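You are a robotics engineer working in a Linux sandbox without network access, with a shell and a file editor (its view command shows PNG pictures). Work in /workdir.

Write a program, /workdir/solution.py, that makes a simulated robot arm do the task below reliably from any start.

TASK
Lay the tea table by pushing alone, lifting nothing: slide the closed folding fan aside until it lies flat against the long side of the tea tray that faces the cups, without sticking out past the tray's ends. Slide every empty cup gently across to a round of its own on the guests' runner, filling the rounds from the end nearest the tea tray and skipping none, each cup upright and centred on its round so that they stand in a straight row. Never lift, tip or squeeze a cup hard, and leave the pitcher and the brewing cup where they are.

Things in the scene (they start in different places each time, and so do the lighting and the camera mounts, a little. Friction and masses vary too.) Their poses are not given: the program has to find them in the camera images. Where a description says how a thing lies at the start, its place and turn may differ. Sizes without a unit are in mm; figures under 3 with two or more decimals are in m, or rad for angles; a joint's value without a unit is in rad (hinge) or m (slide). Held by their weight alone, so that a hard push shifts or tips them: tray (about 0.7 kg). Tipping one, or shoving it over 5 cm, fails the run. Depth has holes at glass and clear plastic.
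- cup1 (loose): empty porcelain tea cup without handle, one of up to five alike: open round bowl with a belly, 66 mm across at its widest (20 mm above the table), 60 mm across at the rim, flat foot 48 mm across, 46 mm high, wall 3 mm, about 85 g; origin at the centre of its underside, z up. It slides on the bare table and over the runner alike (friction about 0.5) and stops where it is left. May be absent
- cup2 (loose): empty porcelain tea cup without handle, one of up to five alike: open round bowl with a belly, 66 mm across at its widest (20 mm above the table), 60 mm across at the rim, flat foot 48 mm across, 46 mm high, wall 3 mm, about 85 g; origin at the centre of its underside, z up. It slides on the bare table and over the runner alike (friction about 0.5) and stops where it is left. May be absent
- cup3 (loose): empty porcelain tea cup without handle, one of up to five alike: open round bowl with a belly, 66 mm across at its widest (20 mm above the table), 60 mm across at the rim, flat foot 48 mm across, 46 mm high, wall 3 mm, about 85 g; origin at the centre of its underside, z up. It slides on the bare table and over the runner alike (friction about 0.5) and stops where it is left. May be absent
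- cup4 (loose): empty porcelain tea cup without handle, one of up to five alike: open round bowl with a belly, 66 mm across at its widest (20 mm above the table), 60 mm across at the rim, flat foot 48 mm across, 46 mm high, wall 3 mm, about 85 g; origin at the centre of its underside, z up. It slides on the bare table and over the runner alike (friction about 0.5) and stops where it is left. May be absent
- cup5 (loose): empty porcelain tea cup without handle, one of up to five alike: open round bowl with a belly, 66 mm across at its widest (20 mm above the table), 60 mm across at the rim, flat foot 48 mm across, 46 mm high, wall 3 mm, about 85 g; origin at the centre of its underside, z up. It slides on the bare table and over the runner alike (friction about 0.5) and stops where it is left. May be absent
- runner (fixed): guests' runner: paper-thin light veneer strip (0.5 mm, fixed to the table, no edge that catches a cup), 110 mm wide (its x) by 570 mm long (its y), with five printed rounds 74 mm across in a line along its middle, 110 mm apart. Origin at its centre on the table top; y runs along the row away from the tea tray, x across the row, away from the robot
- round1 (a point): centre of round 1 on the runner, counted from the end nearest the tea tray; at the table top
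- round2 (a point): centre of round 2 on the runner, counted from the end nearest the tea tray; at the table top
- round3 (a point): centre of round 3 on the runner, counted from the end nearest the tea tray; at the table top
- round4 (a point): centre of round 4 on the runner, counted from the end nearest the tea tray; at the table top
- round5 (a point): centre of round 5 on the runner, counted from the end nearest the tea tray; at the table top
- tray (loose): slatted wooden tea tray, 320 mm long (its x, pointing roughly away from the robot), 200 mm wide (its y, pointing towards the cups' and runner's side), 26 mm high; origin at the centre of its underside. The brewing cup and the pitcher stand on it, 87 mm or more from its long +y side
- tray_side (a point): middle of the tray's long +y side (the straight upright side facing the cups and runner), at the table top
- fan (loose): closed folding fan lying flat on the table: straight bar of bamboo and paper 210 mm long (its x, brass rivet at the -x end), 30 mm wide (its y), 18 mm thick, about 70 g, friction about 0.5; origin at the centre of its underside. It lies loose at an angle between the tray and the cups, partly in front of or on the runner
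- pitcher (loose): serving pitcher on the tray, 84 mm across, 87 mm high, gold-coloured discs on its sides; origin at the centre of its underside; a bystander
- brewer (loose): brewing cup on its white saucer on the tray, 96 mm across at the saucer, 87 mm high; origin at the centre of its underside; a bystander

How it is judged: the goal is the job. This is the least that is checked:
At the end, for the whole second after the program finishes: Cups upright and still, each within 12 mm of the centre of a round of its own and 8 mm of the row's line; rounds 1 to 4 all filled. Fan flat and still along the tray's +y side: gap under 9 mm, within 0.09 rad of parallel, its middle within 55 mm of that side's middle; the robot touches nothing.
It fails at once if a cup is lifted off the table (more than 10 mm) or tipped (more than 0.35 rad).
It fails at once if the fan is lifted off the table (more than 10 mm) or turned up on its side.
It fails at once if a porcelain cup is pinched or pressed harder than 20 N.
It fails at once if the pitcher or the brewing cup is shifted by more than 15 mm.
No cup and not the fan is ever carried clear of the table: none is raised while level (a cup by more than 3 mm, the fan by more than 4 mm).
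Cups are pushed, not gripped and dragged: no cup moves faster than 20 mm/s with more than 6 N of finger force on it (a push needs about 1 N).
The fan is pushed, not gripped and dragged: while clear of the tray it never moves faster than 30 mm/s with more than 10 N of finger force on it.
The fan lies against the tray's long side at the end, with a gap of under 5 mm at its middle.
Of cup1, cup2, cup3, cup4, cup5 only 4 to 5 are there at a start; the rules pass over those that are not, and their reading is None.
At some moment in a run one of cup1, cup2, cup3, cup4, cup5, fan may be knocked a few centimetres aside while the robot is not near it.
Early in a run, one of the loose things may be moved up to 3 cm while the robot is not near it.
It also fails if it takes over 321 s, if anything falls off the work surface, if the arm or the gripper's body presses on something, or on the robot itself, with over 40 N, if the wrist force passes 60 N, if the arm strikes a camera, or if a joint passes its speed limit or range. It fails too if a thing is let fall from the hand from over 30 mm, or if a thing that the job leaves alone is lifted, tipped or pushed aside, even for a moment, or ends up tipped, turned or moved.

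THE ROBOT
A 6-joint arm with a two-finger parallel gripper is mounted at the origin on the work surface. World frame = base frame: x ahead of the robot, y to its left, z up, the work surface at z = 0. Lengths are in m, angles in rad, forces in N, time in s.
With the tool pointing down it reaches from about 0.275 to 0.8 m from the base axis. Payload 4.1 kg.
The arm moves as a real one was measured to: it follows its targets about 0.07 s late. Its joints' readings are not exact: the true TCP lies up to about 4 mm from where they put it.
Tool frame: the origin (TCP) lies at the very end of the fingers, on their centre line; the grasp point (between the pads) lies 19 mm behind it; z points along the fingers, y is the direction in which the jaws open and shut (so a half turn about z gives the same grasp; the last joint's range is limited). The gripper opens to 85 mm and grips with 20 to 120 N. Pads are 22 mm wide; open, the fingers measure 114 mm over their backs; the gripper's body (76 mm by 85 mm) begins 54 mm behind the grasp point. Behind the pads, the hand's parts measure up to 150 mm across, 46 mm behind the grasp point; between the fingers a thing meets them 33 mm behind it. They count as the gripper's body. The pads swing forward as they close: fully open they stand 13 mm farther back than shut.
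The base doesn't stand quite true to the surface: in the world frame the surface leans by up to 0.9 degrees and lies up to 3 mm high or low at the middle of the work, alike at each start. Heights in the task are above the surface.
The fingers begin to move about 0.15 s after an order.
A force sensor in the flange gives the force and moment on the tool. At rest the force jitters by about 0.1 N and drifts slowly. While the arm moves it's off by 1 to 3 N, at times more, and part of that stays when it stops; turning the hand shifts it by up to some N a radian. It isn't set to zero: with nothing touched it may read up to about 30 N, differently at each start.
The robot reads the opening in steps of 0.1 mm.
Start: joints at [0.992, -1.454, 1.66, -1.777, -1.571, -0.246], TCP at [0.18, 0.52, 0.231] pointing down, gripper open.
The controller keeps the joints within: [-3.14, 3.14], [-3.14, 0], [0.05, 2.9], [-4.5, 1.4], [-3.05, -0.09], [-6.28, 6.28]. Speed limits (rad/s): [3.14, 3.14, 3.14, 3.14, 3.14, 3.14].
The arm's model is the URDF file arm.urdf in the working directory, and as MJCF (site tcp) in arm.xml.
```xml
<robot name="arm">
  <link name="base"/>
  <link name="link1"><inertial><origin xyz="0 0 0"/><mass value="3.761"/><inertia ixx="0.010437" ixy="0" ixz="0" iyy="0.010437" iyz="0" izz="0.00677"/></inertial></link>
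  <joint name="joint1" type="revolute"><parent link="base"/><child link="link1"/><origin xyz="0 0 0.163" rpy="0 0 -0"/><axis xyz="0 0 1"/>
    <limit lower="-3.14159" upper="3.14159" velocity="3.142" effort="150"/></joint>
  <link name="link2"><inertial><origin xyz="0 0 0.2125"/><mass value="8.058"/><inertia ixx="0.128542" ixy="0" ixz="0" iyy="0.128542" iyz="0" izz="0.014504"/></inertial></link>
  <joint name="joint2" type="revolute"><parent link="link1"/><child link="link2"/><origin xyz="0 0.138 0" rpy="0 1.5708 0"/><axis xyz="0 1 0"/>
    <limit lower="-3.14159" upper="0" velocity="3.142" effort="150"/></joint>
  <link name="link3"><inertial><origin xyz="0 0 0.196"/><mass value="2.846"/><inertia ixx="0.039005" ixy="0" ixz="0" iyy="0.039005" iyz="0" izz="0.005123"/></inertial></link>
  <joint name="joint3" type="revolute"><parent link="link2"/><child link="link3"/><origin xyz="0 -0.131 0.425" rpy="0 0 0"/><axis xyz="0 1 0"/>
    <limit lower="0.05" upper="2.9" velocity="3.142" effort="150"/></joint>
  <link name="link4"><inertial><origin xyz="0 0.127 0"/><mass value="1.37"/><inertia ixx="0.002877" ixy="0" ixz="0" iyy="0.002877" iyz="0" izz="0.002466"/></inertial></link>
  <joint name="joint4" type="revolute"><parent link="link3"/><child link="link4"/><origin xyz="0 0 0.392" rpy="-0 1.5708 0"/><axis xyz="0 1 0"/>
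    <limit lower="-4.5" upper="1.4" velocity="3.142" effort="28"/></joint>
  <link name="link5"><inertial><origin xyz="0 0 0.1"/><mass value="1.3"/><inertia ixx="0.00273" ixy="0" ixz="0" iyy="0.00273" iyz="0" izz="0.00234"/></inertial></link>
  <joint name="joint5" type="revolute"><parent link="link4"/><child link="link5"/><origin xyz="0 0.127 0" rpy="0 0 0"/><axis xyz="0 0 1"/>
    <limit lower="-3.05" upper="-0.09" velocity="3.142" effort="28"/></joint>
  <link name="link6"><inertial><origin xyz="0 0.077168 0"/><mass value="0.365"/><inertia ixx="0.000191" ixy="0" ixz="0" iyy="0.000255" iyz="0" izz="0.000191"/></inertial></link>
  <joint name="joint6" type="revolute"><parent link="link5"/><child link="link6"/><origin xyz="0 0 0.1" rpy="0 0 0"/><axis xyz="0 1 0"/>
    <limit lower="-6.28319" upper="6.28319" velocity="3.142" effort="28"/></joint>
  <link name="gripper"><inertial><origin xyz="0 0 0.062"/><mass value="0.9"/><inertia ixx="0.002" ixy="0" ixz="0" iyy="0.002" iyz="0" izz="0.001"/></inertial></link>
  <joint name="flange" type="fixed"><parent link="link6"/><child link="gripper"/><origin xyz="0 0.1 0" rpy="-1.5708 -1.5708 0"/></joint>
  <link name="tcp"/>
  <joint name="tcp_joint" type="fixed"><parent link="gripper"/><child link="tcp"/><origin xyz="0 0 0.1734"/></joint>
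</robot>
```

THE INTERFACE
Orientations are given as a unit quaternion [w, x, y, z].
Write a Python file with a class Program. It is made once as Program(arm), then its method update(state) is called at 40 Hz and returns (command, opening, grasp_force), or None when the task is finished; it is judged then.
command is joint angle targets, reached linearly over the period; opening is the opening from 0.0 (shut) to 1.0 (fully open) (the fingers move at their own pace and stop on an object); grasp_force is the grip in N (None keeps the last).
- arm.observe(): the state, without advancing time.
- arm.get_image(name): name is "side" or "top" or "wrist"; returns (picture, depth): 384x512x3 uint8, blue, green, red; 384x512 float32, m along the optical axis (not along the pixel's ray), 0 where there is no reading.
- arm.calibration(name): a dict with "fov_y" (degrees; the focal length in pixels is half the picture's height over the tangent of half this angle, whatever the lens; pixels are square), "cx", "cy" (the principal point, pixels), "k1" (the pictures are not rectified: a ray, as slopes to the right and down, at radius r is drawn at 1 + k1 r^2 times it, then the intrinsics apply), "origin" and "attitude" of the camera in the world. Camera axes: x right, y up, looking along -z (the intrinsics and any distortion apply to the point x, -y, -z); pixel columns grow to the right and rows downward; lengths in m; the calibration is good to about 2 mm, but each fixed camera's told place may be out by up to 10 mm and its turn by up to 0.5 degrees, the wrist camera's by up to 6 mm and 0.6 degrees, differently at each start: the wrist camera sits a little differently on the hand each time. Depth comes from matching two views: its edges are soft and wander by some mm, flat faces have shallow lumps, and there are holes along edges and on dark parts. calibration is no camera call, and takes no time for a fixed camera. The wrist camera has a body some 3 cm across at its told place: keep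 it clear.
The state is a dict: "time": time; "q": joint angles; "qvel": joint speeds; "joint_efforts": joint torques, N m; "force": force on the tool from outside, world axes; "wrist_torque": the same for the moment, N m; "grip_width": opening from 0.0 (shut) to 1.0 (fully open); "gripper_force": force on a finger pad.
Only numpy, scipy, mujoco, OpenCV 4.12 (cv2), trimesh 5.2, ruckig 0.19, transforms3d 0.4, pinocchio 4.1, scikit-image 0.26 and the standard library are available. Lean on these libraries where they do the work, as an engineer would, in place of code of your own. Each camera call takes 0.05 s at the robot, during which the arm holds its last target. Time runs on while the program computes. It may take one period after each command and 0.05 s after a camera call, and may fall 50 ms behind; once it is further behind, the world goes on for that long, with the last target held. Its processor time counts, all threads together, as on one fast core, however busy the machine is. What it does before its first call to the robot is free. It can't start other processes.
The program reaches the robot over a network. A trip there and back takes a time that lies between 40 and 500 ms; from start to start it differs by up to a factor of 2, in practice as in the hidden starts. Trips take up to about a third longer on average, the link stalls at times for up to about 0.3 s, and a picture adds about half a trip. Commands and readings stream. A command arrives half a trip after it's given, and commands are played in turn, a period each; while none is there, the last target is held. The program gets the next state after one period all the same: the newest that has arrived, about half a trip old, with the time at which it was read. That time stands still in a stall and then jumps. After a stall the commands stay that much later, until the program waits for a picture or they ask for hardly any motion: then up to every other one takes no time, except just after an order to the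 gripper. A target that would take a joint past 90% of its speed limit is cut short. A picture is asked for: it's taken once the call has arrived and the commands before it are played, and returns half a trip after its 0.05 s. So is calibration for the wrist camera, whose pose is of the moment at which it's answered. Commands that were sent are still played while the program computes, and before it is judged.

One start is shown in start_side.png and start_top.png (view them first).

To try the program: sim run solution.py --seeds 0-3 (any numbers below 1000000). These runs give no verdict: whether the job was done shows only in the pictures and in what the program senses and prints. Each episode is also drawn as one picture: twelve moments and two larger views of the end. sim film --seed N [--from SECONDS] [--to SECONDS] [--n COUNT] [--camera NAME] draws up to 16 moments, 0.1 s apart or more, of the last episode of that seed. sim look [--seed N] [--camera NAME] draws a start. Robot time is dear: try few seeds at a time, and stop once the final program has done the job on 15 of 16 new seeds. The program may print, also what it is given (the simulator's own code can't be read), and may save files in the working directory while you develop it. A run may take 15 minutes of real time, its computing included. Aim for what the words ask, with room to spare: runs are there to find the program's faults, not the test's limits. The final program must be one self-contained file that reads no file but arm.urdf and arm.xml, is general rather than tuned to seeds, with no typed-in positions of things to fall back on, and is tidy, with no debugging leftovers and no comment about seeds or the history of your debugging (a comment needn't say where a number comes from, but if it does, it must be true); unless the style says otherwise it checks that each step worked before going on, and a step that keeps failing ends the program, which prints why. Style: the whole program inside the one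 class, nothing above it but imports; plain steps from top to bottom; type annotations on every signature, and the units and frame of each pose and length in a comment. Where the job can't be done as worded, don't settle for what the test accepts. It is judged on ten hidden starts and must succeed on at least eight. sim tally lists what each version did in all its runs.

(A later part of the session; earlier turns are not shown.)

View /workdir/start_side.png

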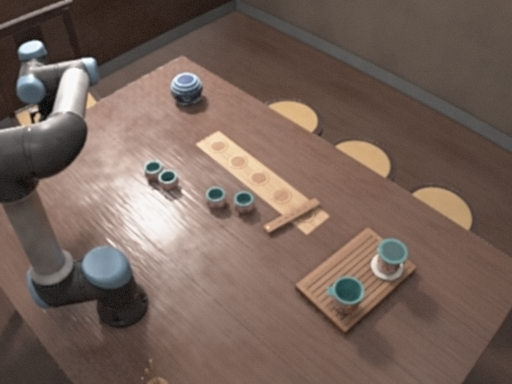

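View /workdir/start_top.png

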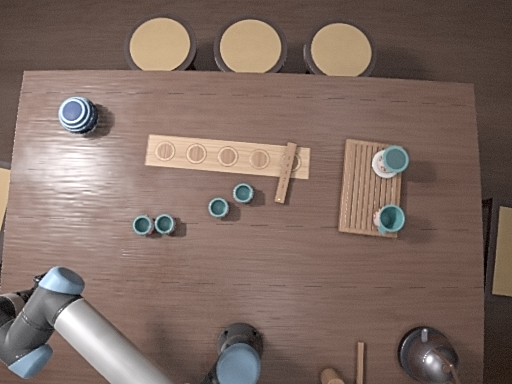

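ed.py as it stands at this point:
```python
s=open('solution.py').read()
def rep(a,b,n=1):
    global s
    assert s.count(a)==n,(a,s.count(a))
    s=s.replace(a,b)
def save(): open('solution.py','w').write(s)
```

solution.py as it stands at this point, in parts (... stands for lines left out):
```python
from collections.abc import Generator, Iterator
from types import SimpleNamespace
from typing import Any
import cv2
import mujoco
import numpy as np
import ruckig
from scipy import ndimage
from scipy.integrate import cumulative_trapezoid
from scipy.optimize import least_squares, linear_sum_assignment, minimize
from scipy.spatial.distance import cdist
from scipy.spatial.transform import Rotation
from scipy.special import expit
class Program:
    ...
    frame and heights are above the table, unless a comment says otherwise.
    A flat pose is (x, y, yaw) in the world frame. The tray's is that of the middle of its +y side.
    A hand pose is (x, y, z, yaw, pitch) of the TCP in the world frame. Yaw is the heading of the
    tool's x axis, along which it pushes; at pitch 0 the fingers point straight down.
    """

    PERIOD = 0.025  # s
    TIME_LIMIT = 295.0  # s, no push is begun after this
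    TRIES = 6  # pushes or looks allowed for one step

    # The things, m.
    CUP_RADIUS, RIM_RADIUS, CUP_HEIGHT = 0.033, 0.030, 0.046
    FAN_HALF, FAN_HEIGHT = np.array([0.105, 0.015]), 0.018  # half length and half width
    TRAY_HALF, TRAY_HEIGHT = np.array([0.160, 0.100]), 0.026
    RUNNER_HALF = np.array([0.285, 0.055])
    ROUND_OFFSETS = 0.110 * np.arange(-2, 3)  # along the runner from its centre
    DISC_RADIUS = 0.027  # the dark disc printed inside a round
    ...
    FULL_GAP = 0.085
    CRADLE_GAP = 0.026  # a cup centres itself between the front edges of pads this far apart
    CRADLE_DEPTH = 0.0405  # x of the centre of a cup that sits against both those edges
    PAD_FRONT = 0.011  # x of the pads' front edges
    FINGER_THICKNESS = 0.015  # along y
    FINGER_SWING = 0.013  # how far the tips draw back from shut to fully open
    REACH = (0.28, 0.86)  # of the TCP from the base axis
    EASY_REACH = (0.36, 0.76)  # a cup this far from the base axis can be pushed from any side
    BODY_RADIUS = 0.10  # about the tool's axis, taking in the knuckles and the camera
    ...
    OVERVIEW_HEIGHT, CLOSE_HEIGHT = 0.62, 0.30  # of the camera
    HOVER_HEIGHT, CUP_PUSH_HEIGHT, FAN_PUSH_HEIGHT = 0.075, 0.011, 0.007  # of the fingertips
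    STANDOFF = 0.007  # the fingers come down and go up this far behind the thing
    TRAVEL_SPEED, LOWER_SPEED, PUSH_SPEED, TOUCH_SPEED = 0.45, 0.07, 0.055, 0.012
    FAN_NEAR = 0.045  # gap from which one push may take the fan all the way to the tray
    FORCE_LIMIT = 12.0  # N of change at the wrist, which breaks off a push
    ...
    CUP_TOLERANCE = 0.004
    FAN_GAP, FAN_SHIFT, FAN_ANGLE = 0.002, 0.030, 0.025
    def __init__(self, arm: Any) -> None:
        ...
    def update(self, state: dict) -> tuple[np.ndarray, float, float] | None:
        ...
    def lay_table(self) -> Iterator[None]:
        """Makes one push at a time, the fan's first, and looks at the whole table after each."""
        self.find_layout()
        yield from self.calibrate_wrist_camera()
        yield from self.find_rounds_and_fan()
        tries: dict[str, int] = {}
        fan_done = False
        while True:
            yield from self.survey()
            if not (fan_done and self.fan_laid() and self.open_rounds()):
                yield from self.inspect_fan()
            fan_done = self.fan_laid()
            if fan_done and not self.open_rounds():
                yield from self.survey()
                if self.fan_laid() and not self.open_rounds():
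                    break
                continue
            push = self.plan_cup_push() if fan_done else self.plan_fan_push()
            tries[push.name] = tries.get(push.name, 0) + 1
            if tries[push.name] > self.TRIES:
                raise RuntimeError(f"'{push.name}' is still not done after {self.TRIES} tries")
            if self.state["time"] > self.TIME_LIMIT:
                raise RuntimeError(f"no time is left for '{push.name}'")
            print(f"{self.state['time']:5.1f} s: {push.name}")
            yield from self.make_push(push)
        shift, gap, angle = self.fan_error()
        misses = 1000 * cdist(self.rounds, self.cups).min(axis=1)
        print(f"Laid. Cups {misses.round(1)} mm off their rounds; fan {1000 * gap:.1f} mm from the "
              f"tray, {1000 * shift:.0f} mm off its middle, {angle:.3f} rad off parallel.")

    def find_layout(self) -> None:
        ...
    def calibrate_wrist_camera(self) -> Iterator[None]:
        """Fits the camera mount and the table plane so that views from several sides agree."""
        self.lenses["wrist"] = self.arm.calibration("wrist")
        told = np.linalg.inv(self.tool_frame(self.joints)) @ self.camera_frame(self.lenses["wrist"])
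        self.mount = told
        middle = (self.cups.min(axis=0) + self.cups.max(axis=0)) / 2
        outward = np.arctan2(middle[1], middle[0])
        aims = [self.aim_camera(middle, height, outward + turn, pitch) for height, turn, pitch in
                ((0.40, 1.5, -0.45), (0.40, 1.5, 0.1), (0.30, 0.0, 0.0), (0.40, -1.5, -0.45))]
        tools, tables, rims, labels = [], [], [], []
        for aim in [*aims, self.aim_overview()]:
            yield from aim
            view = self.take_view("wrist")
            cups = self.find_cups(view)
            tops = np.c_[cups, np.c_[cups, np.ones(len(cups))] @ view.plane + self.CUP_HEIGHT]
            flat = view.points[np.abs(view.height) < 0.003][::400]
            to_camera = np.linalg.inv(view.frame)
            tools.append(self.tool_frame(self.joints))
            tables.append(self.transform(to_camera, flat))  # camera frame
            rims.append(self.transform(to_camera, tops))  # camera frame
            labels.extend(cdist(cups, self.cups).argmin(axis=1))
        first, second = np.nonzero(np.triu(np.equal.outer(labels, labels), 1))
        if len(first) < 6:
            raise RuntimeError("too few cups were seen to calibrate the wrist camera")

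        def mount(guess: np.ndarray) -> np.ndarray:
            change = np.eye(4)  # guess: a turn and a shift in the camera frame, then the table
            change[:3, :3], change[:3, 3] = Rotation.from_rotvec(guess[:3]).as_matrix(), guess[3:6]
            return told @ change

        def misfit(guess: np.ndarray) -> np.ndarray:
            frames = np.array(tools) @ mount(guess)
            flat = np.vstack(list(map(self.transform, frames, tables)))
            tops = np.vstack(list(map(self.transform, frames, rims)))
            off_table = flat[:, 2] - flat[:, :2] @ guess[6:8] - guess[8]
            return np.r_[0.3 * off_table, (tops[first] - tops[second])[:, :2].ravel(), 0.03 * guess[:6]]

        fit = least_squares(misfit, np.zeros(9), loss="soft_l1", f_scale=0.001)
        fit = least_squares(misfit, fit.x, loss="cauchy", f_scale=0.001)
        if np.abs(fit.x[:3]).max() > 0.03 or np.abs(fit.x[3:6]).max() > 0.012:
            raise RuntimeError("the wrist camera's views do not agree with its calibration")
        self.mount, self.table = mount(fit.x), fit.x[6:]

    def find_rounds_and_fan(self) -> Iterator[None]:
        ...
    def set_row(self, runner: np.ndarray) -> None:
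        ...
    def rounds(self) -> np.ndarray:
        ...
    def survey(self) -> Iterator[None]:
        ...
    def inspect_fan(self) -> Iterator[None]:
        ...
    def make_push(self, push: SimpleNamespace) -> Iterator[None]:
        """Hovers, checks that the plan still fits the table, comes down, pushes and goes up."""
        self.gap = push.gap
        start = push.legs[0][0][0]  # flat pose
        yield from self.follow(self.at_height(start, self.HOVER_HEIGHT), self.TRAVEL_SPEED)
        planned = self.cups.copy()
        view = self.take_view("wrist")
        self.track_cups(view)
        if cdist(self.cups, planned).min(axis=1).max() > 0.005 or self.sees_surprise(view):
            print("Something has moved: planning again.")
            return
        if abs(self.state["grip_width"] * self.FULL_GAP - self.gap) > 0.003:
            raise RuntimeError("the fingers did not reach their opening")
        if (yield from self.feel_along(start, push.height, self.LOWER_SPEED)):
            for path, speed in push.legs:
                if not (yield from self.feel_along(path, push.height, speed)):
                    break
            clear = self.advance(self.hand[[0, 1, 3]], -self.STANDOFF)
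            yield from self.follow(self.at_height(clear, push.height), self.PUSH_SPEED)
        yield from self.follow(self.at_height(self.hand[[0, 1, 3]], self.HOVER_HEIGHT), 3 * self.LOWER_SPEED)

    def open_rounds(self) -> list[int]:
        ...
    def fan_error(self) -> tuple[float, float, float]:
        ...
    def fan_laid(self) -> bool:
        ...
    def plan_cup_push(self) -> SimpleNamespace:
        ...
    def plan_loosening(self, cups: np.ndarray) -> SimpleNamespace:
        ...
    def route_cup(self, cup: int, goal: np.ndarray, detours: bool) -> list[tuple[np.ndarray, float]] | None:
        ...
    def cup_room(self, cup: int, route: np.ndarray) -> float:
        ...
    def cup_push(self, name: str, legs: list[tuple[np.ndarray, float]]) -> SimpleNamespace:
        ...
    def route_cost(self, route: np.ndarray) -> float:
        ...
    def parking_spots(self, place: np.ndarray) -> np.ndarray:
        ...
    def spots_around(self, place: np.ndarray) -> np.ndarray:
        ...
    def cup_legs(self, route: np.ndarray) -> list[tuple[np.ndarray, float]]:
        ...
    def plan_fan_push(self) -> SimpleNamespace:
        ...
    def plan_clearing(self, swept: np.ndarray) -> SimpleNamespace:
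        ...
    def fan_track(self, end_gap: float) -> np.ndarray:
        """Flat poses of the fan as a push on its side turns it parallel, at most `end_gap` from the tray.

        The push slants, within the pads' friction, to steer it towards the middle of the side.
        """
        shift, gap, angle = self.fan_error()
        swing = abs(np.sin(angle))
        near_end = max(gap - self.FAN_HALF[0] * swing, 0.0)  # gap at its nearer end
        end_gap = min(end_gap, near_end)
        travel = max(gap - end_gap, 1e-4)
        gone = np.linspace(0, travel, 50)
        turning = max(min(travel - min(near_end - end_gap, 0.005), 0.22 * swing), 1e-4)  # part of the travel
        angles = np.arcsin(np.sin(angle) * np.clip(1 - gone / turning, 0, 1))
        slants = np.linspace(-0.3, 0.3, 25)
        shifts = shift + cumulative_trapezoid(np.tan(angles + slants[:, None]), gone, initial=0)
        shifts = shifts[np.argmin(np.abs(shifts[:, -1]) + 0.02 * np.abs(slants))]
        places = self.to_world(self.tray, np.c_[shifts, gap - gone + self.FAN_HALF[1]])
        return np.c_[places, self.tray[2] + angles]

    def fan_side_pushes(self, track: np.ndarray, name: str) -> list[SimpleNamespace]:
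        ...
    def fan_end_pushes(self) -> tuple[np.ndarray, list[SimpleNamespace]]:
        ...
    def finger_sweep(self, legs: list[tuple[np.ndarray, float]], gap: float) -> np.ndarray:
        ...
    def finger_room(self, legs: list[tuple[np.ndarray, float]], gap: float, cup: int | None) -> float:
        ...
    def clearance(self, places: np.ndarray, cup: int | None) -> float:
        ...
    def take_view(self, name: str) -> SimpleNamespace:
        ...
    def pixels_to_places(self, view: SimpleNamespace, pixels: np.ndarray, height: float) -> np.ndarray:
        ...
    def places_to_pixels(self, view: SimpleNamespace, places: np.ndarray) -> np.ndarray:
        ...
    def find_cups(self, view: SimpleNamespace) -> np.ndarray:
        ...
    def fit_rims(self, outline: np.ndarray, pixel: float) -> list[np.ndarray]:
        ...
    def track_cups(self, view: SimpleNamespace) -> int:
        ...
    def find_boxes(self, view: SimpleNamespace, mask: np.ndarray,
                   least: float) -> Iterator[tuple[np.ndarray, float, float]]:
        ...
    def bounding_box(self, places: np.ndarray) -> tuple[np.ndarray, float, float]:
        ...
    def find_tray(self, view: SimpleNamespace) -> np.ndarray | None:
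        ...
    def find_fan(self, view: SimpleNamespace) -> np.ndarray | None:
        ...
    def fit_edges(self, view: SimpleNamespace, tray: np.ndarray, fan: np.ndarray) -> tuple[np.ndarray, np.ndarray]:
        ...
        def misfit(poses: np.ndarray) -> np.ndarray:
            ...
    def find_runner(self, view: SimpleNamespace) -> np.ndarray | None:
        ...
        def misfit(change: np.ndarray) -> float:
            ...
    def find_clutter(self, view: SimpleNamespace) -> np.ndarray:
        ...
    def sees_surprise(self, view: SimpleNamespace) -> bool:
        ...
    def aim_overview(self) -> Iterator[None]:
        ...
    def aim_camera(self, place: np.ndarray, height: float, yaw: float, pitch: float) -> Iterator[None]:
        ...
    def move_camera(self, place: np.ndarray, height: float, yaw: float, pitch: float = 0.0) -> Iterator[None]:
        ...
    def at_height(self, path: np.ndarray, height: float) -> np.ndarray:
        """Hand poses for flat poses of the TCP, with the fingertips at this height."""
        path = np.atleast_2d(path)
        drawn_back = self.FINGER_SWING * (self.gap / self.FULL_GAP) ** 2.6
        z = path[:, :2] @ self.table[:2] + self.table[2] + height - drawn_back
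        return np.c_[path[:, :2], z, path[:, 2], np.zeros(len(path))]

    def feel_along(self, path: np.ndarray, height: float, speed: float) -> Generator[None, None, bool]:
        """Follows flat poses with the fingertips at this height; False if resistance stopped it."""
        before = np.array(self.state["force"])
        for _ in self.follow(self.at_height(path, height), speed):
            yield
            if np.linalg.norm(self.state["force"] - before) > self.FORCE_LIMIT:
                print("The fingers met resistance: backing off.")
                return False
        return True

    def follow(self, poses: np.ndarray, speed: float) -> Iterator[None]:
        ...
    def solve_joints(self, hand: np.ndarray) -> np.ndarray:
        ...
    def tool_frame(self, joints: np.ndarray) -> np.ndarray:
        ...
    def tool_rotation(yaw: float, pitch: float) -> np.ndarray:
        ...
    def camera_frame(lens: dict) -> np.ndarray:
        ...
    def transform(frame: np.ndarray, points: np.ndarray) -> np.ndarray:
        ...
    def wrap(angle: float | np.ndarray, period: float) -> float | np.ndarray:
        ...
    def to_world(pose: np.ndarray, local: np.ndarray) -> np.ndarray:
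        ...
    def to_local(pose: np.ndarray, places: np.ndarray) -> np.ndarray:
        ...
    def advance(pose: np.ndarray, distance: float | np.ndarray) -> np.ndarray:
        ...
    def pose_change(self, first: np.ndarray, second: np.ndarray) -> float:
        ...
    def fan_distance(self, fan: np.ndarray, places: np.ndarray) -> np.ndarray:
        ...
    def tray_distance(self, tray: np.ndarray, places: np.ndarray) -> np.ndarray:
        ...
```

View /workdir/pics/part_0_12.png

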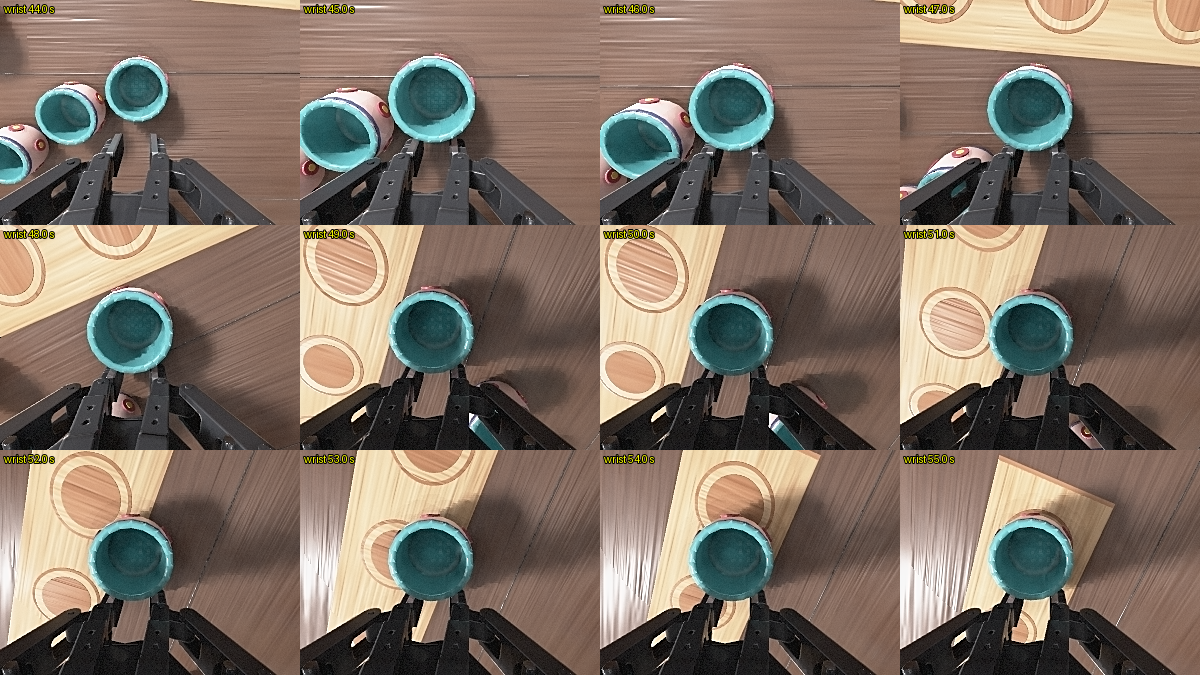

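```bash
cd /workdir; python - <<'E'
from ed import *
rep("""        if abs(self.state["grip_width"] * self.FULL_GAP - self.gap) > 0.003:
            raise RuntimeError("the fingers did not reach their opening")
""","")
rep("""        planned = self.cups.copy()
""","""        yield from self.await_fingers()
        planned = self.cups.copy()
""")
rep("""    def feel_along(""",'''    def await_fingers(self) -> Iterator[None]:
        for _ in range(round(3.0 / self.PERIOD)):
            if abs(self.state["grip_width"] * self.FULL_GAP - self.gap) < 0.002:
                return
            yield
        raise RuntimeError("the fingers did not reach their opening")

    def feel_along(''')
rep("""        while True:
            yield from self.survey()
            if not (fan_done and self.fan_laid() and self.open_rounds()):
                yield from self.inspect_fan()
""","""        while True:
            if self.state["time"] > self.TIME_LIMIT:
                raise RuntimeError("time has run out")
            yield from self.survey()
            if not fan_done or not self.fan_laid() or not self.open_rounds():
                yield from self.inspect_fan()  # before and after its pushes, and at the end
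""")
rep("""                yield from self.survey()
                if self.fan_laid() and not self.open_rounds():""","""                yield from self.survey()  # nothing may have moved in the meantime
                if self.fan_laid() and not self.open_rounds():""")
rep("""            if self.state["time"] > self.TIME_LIMIT:
                raise RuntimeError(f"no time is left for '{push.name}'")
""","")
rep("TIME_LIMIT = 295.0  # s, no push is begun after this","TIME_LIMIT = 290.0  # s, no step is begun after this")
rep("""        shifts = shift + cumulative_trapezoid(np.tan(angles + slants[:, None]), gone, initial=0)
""","""        slopes = np.tan(np.clip(angles + slants[:, None], -1.45, 1.45))
        shifts = shift + cumulative_trapezoid(slopes, gone, initial=0)
""")
rep("""        outward = np.arctan2(middle[1], middle[0])
""","""        outward = np.arctan2(middle[1], middle[0])
        # Views of the cups: (camera height, yaw from the outward direction, pitch).
""")
save()
E
sim run solution.py --seeds 1000-1007
```

```text
seed 1000: ran (99.53 s, 0.35 s of it while the program computed)
  peaks (forces smoothed over 0.04 s; joint_speed as a share of its limit): {'wrist_N': 2.02, 'joint_speed': 0.66}
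  printed:
     15.5 s: fan towards the tray
     30.5 s: fan against the tray
     41.7 s: cup to round 1
     56.1 s: cup to round 2
     69.7 s: cup to round 3
     81.0 s: cup to round 4
    Laid. Cups [1.9 1.4 0.8 0.4] mm off their rounds; fan 0.4 mm from the tray, 10 mm off its middle, 0.000 rad off parallel.
seed 1001: ran (116.19 s, 0.31 s of it while the program computed)
  peaks (forces smoothed over 0.04 s; joint_speed as a share of its limit): {'wrist_N': 3.2, 'joint_speed': 0.77}
  printed:
     16.2 s: fan towards the tray
     31.0 s: fan against the tray
     42.6 s: cup to round 1
     54.5 s: cup to round 2
     70.8 s: cup to round 3
     83.6 s: cup to round 4
     98.8 s: cup to round 5
    Laid. Cups [2.  2.5 2.3 0.9 2.5] mm off their rounds; fan 0.4 mm from the tray, 12 mm off its middle, 0.000 rad off parallel.
seed 1002: ran (105.84 s, 0.28 s of it while the program computed)
  peaks (forces smoothed over 0.04 s; joint_speed as a share of its limit): {'wrist_N': 2.87, 'joint_speed': 0.71}
  printed:
     16.7 s: fan towards the tray
     31.6 s: fan against the tray
     43.4 s: cup to round 1
     56.1 s: cup to round 2
     70.2 s: cup to round 3
     84.1 s: cup to round 4
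    Laid. Cups [1.7 2.3 1.4 1.2] mm off their rounds; fan 0.4 mm from the tray, 1 mm off its middle, 0.000 rad off parallel.
seed 1003: ran (120.59 s, 0.28 s of it while the program computed)
  peaks (forces smoothed over 0.04 s; joint_speed as a share of its limit): {'wrist_N': 5.23, 'joint_speed': 0.69}
  printed:
     15.8 s: fan towards the tray
     30.5 s: fan against the tray
     41.9 s: cup to round 1
     56.2 s: cup to round 2
     71.0 s: cup to round 3
     85.7 s: cup to round 4
     99.5 s: cup to round 5
    Laid. Cups [2.6 2.6 1.  1.1 2.4] mm off their rounds; fan 0.5 mm from the tray, -0 mm off its middle, 0.000 rad off parallel.
seed 1004: ran (112.24 s, 0.41 s of it while the program computed)
  peaks (forces smoothed over 0.04 s; joint_speed as a share of its limit): {'wrist_N': 6.31, 'joint_speed': 0.71}
  printed:
     15.7 s: fan towards the tray
     27.6 s: fan along the tray
     45.1 s: fan against the tray
     56.4 s: cup to round 1
     68.3 s: cup to round 2
     81.0 s: cup to round 3
     94.4 s: cup to round 4
    Laid. Cups [2.9 2.2 2.1 1.4] mm off their rounds; fan 0.4 mm from the tray, 1 mm off its middle, -0.000 rad off parallel.
seed 1005: ran (98.72 s, 0.28 s of it while the program computed)
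  peaks (forces smoothed over 0.04 s; joint_speed as a share of its limit): {'wrist_N': 6.21, 'joint_speed': 0.73}
  printed:
     15.6 s: fan towards the tray
     29.6 s: fan against the tray
     40.8 s: cup to round 1
     53.7 s: cup to round 2
     65.4 s: cup to round 3
     78.7 s: cup to round 4
    Laid. Cups [1.5 0.7 1.  1. ] mm off their rounds; fan 0.5 mm from the tray, -0 mm off its middle, -0.001 rad off parallel.
seed 1006: ran (114.16 s, 0.21 s of it while the program computed)
  peaks (forces smoothed over 0.04 s; joint_speed as a share of its limit): {'wrist_N': 5.37, 'joint_speed': 0.68}
  printed:
     15.4 s: fan towards the tray
     32.0 s: fan against the tray
     43.3 s: cup to round 1
     55.4 s: cup to round 2
     67.9 s: cup to round 3
     83.0 s: cup to round 4
     94.2 s: cup to round 5
    Laid. Cups [2.5 2.7 2.6 2.1 3.8] mm off their rounds; fan 0.3 mm from the tray, 1 mm off its middle, -0.000 rad off parallel.
seed 1007: ran (106.18 s, 0.23 s of it while the program computed)
  peaks (forces smoothed over 0.04 s; joint_speed as a share of its limit): {'wrist_N': 4.24, 'joint_speed': 0.6}
  printed:
     16.1 s: fan towards the tray
     32.1 s: fan against the tray
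     43.6 s: cup to round 1
     58.1 s: cup to round 2
     72.4 s: cup to round 3
     85.2 s: cup to round 4
    Laid. Cups [2.  1.1 1.4 0.9] mm off their rounds; fan 0.4 mm from the tray, 1 mm off its middle, 0.003 rad off parallel.
seed 1000 drawn, picture: /workdir/pics/film_37_1000.png
seed 1001 drawn, picture: /workdir/pics/film_37_1001.png
seed 1002 drawn, picture: /workdir/pics/film_37_1002.png
seed 1003 drawn, picture: /workdir/pics/film_37_1003.png
seed 1004 drawn, picture: /workdir/pics/film_37_1004.png
seed 1005 drawn, picture: /workdir/pics/film_37_1005.png
seed 1006 drawn, picture: /workdir/pics/film_37_1006.png
seed 1007 drawn, picture: /workdir/pics/film_37_1007.png
8 run
```

```bash
cd /workdir; sim run solution.py --seeds 1008-1015 | grep -v drawn; python -c "
import cv2,numpy as np,glob
im=[cv2.putText(cv2.imread(glob.glob(f'pics/film_*_{s}.png')[-1])[675:975,:600].copy(),str(s),(10,290),0,.8,(255,255,255),2) for s in range(1000,1016)]
im+=[im[0]*0]*2
cv2.imwrite('m.png',np.vstack([np.hstack(im[i:i+3]) for i in range(0,18,3)]))"; sim tally
```

View /workdir/m.png

```text
seed 1008: ran (114.64 s, 0.25 s of it while the program computed)
  peaks (forces smoothed over 0.04 s; joint_speed as a share of its limit): {'wrist_N': 3.3, 'joint_speed': 0.62}
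  printed:
     15.3 s: fan towards the tray
     29.5 s: fan against the tray
     41.0 s: cup to round 1
     56.5 s: cup to round 2
     78.3 s: cup to round 3
     93.4 s: cup to round 4
    Laid. Cups [1.1 1.1 1.7 0.2] mm off their rounds; fan 0.5 mm from the tray, -1 mm off its middle, 0.000 rad off parallel.
seed 1009: ran (100.91 s, 0.15 s of it while the program computed)
  peaks (forces smoothed over 0.04 s; joint_speed as a share of its limit): {'wrist_N': 1.69, 'joint_speed': 0.73}
  printed:
     16.0 s: fan towards the tray
     31.1 s: fan against the tray
     42.6 s: cup to round 1
     54.7 s: cup to round 2
     68.5 s: cup to round 3
     80.8 s: cup to round 4
    Laid. Cups [2.2 2.6 2.8 0.5] mm off their rounds; fan 0.4 mm from the tray, -1 mm off its middle, -0.001 rad off parallel.
seed 1010: ran (102.47 s, 0.33 s of it while the program computed)
  peaks (forces smoothed over 0.04 s; joint_speed as a share of its limit): {'wrist_N': 6.01, 'joint_speed': 0.72}
  printed:
     15.5 s: fan towards the tray
     30.8 s: fan against the tray
     42.0 s: cup to round 1
     54.9 s: cup to round 2
     70.3 s: cup to round 3
     85.7 s: cup to round 4
    Laid. Cups [1.5 1.1 1.2 1.1] mm off their rounds; fan 0.5 mm from the tray, 0 mm off its middle, -0.001 rad off parallel.
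seed 1011: ran (100.97 s, 0.23 s of it while the program computed)
  peaks (forces smoothed over 0.04 s; joint_speed as a share of its limit): {'wrist_N': 5.76, 'joint_speed': 0.7}
  printed:
     15.3 s: fan towards the tray
     28.9 s: fan against the tray
     40.1 s: cup to round 1
     53.9 s: cup to round 2
     67.8 s: cup to round 3
     82.3 s: cup to round 4
    Laid. Cups [2.8 1.1 1.7 0.7] mm off their rounds; fan 0.4 mm from the tray, 20 mm off its middle, 0.001 rad off parallel.
seed 1012: ran (106.34 s, 0.25 s of it while the program computed)
  peaks (forces smoothed over 0.04 s; joint_speed as a share of its limit): {'wrist_N': 3.94, 'joint_speed': 0.71}
  printed:
     15.7 s: fan towards the tray
     29.7 s: fan against the tray
     41.2 s: cup to round 1
     53.3 s: cup to round 2
     65.6 s: cup to round 3
     78.4 s: cup to round 4
     90.6 s: cup to round 5
    Laid. Cups [2.1 1.2 0.8 0.8 1.2] mm off their rounds; fan 0.5 mm from the tray, 0 mm off its middle, 0.001 rad off parallel.
seed 1013: ran (102.86 s, 0.28 s of it while the program computed)
  peaks (forces smoothed over 0.04 s; joint_speed as a share of its limit): {'wrist_N': 4.19, 'joint_speed': 0.73}
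  printed:
     15.4 s: fan towards the tray
     30.6 s: fan against the tray
     41.8 s: cup to round 1
     54.2 s: cup to round 2
     68.8 s: cup to round 3
     84.6 s: cup to round 4
    Laid. Cups [0.9 1.9 1.9 0.3] mm off their rounds; fan 0.5 mm from the tray, 1 mm off its middle, -0.001 rad off parallel.
seed 1014: ran (120.09 s, 0.35 s of it while the program computed)
  peaks (forces smoothed over 0.04 s; joint_speed as a share of its limit): {'wrist_N': 4.16, 'joint_speed': 0.7}
  printed:
     15.5 s: fan towards the tray
     29.2 s: fan along the tray
     44.3 s: fan against the tray
     55.6 s: cup to round 1
     68.4 s: cup to round 2
     80.0 s: cup to round 3
     92.9 s: cup to round 4
    103.2 s: cup to round 5
    Laid. Cups [1.6 1.2 0.9 0.6 1.2] mm off their rounds; fan 0.6 mm from the tray, -0 mm off its middle, 0.001 rad off parallel.
seed 1015: ran (128.89 s, 0.28 s of it while the program computed)
  peaks (forces smoothed over 0.04 s; joint_speed as a share of its limit): {'wrist_N': 6.48, 'joint_speed': 0.76}
  printed:
     15.4 s: fan towards the tray
     29.9 s: fan along the tray
     44.2 s: fan against the tray
     55.3 s: cup to round 1
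     67.4 s: cup to round 2
     80.8 s: cup to round 3
     97.8 s: cup to round 4
    113.0 s: cup to round 5
    Laid. Cups [1.6 0.9 2.6 0.9 1.3] mm off their rounds; fan 0.4 mm from the tray, -0 mm off its middle, 0.002 rad off parallel.
8 run
version 1, probe.py: 1 runs, on seeds 1; peak wrist force 1 N, highest fall 0 mm, largest shift of a thing to be left alone 0 mm
version 2, dbg.py: 1 runs, on seeds 1; peak wrist force 3 N, highest fall 0 mm, largest shift of a thing to be left alone 0 mm
version 3, dbg.py: 3 runs, on seeds 1-2,5; peak wrist force 17 N, highest fall 0 mm, largest shift of a thing to be left alone 0 mm
version 4, probe2.py: 20 runs, on seeds 3-22; peak wrist force 0 N, highest fall 0 mm, largest shift of a thing to be left alone 0 mm
version 5, dbg.py: 4 runs, on seeds 6,11-12,21; peak wrist force 5 N, highest fall 0 mm, largest shift of a thing to be left alone 0 mm
version 6, solution.py as it stands: 16 runs, on seeds 1000-1015; peak wrist force 6 N, highest fall 0 mm, largest shift of a thing to be left alone 0 mm
```

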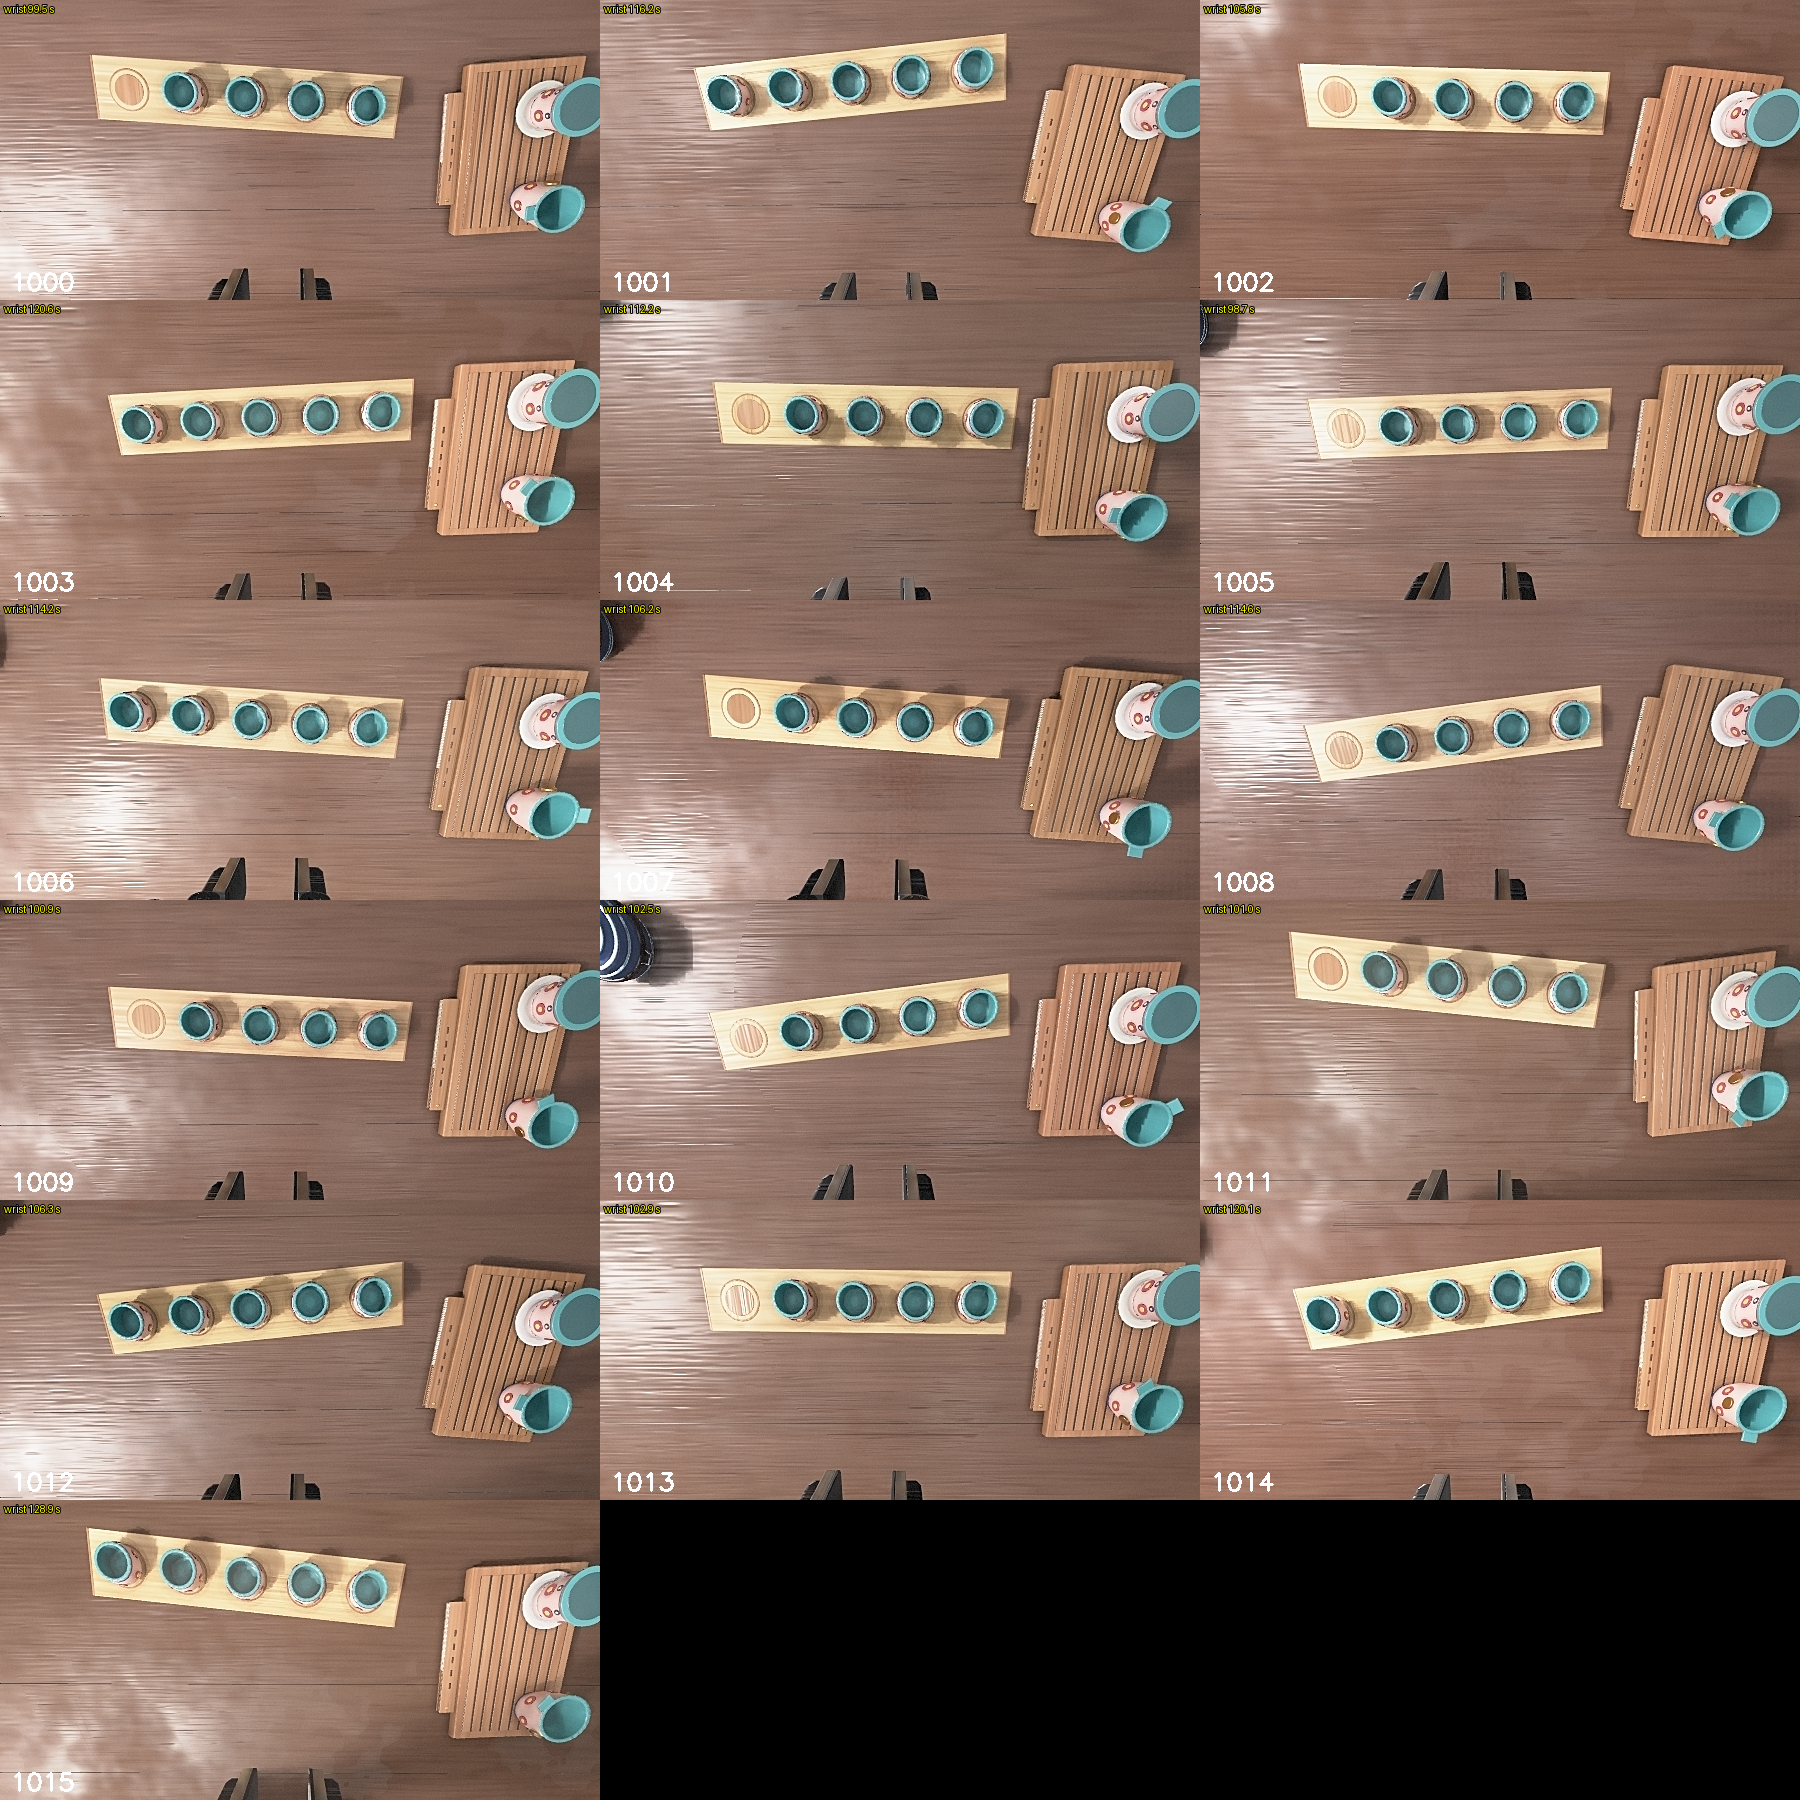

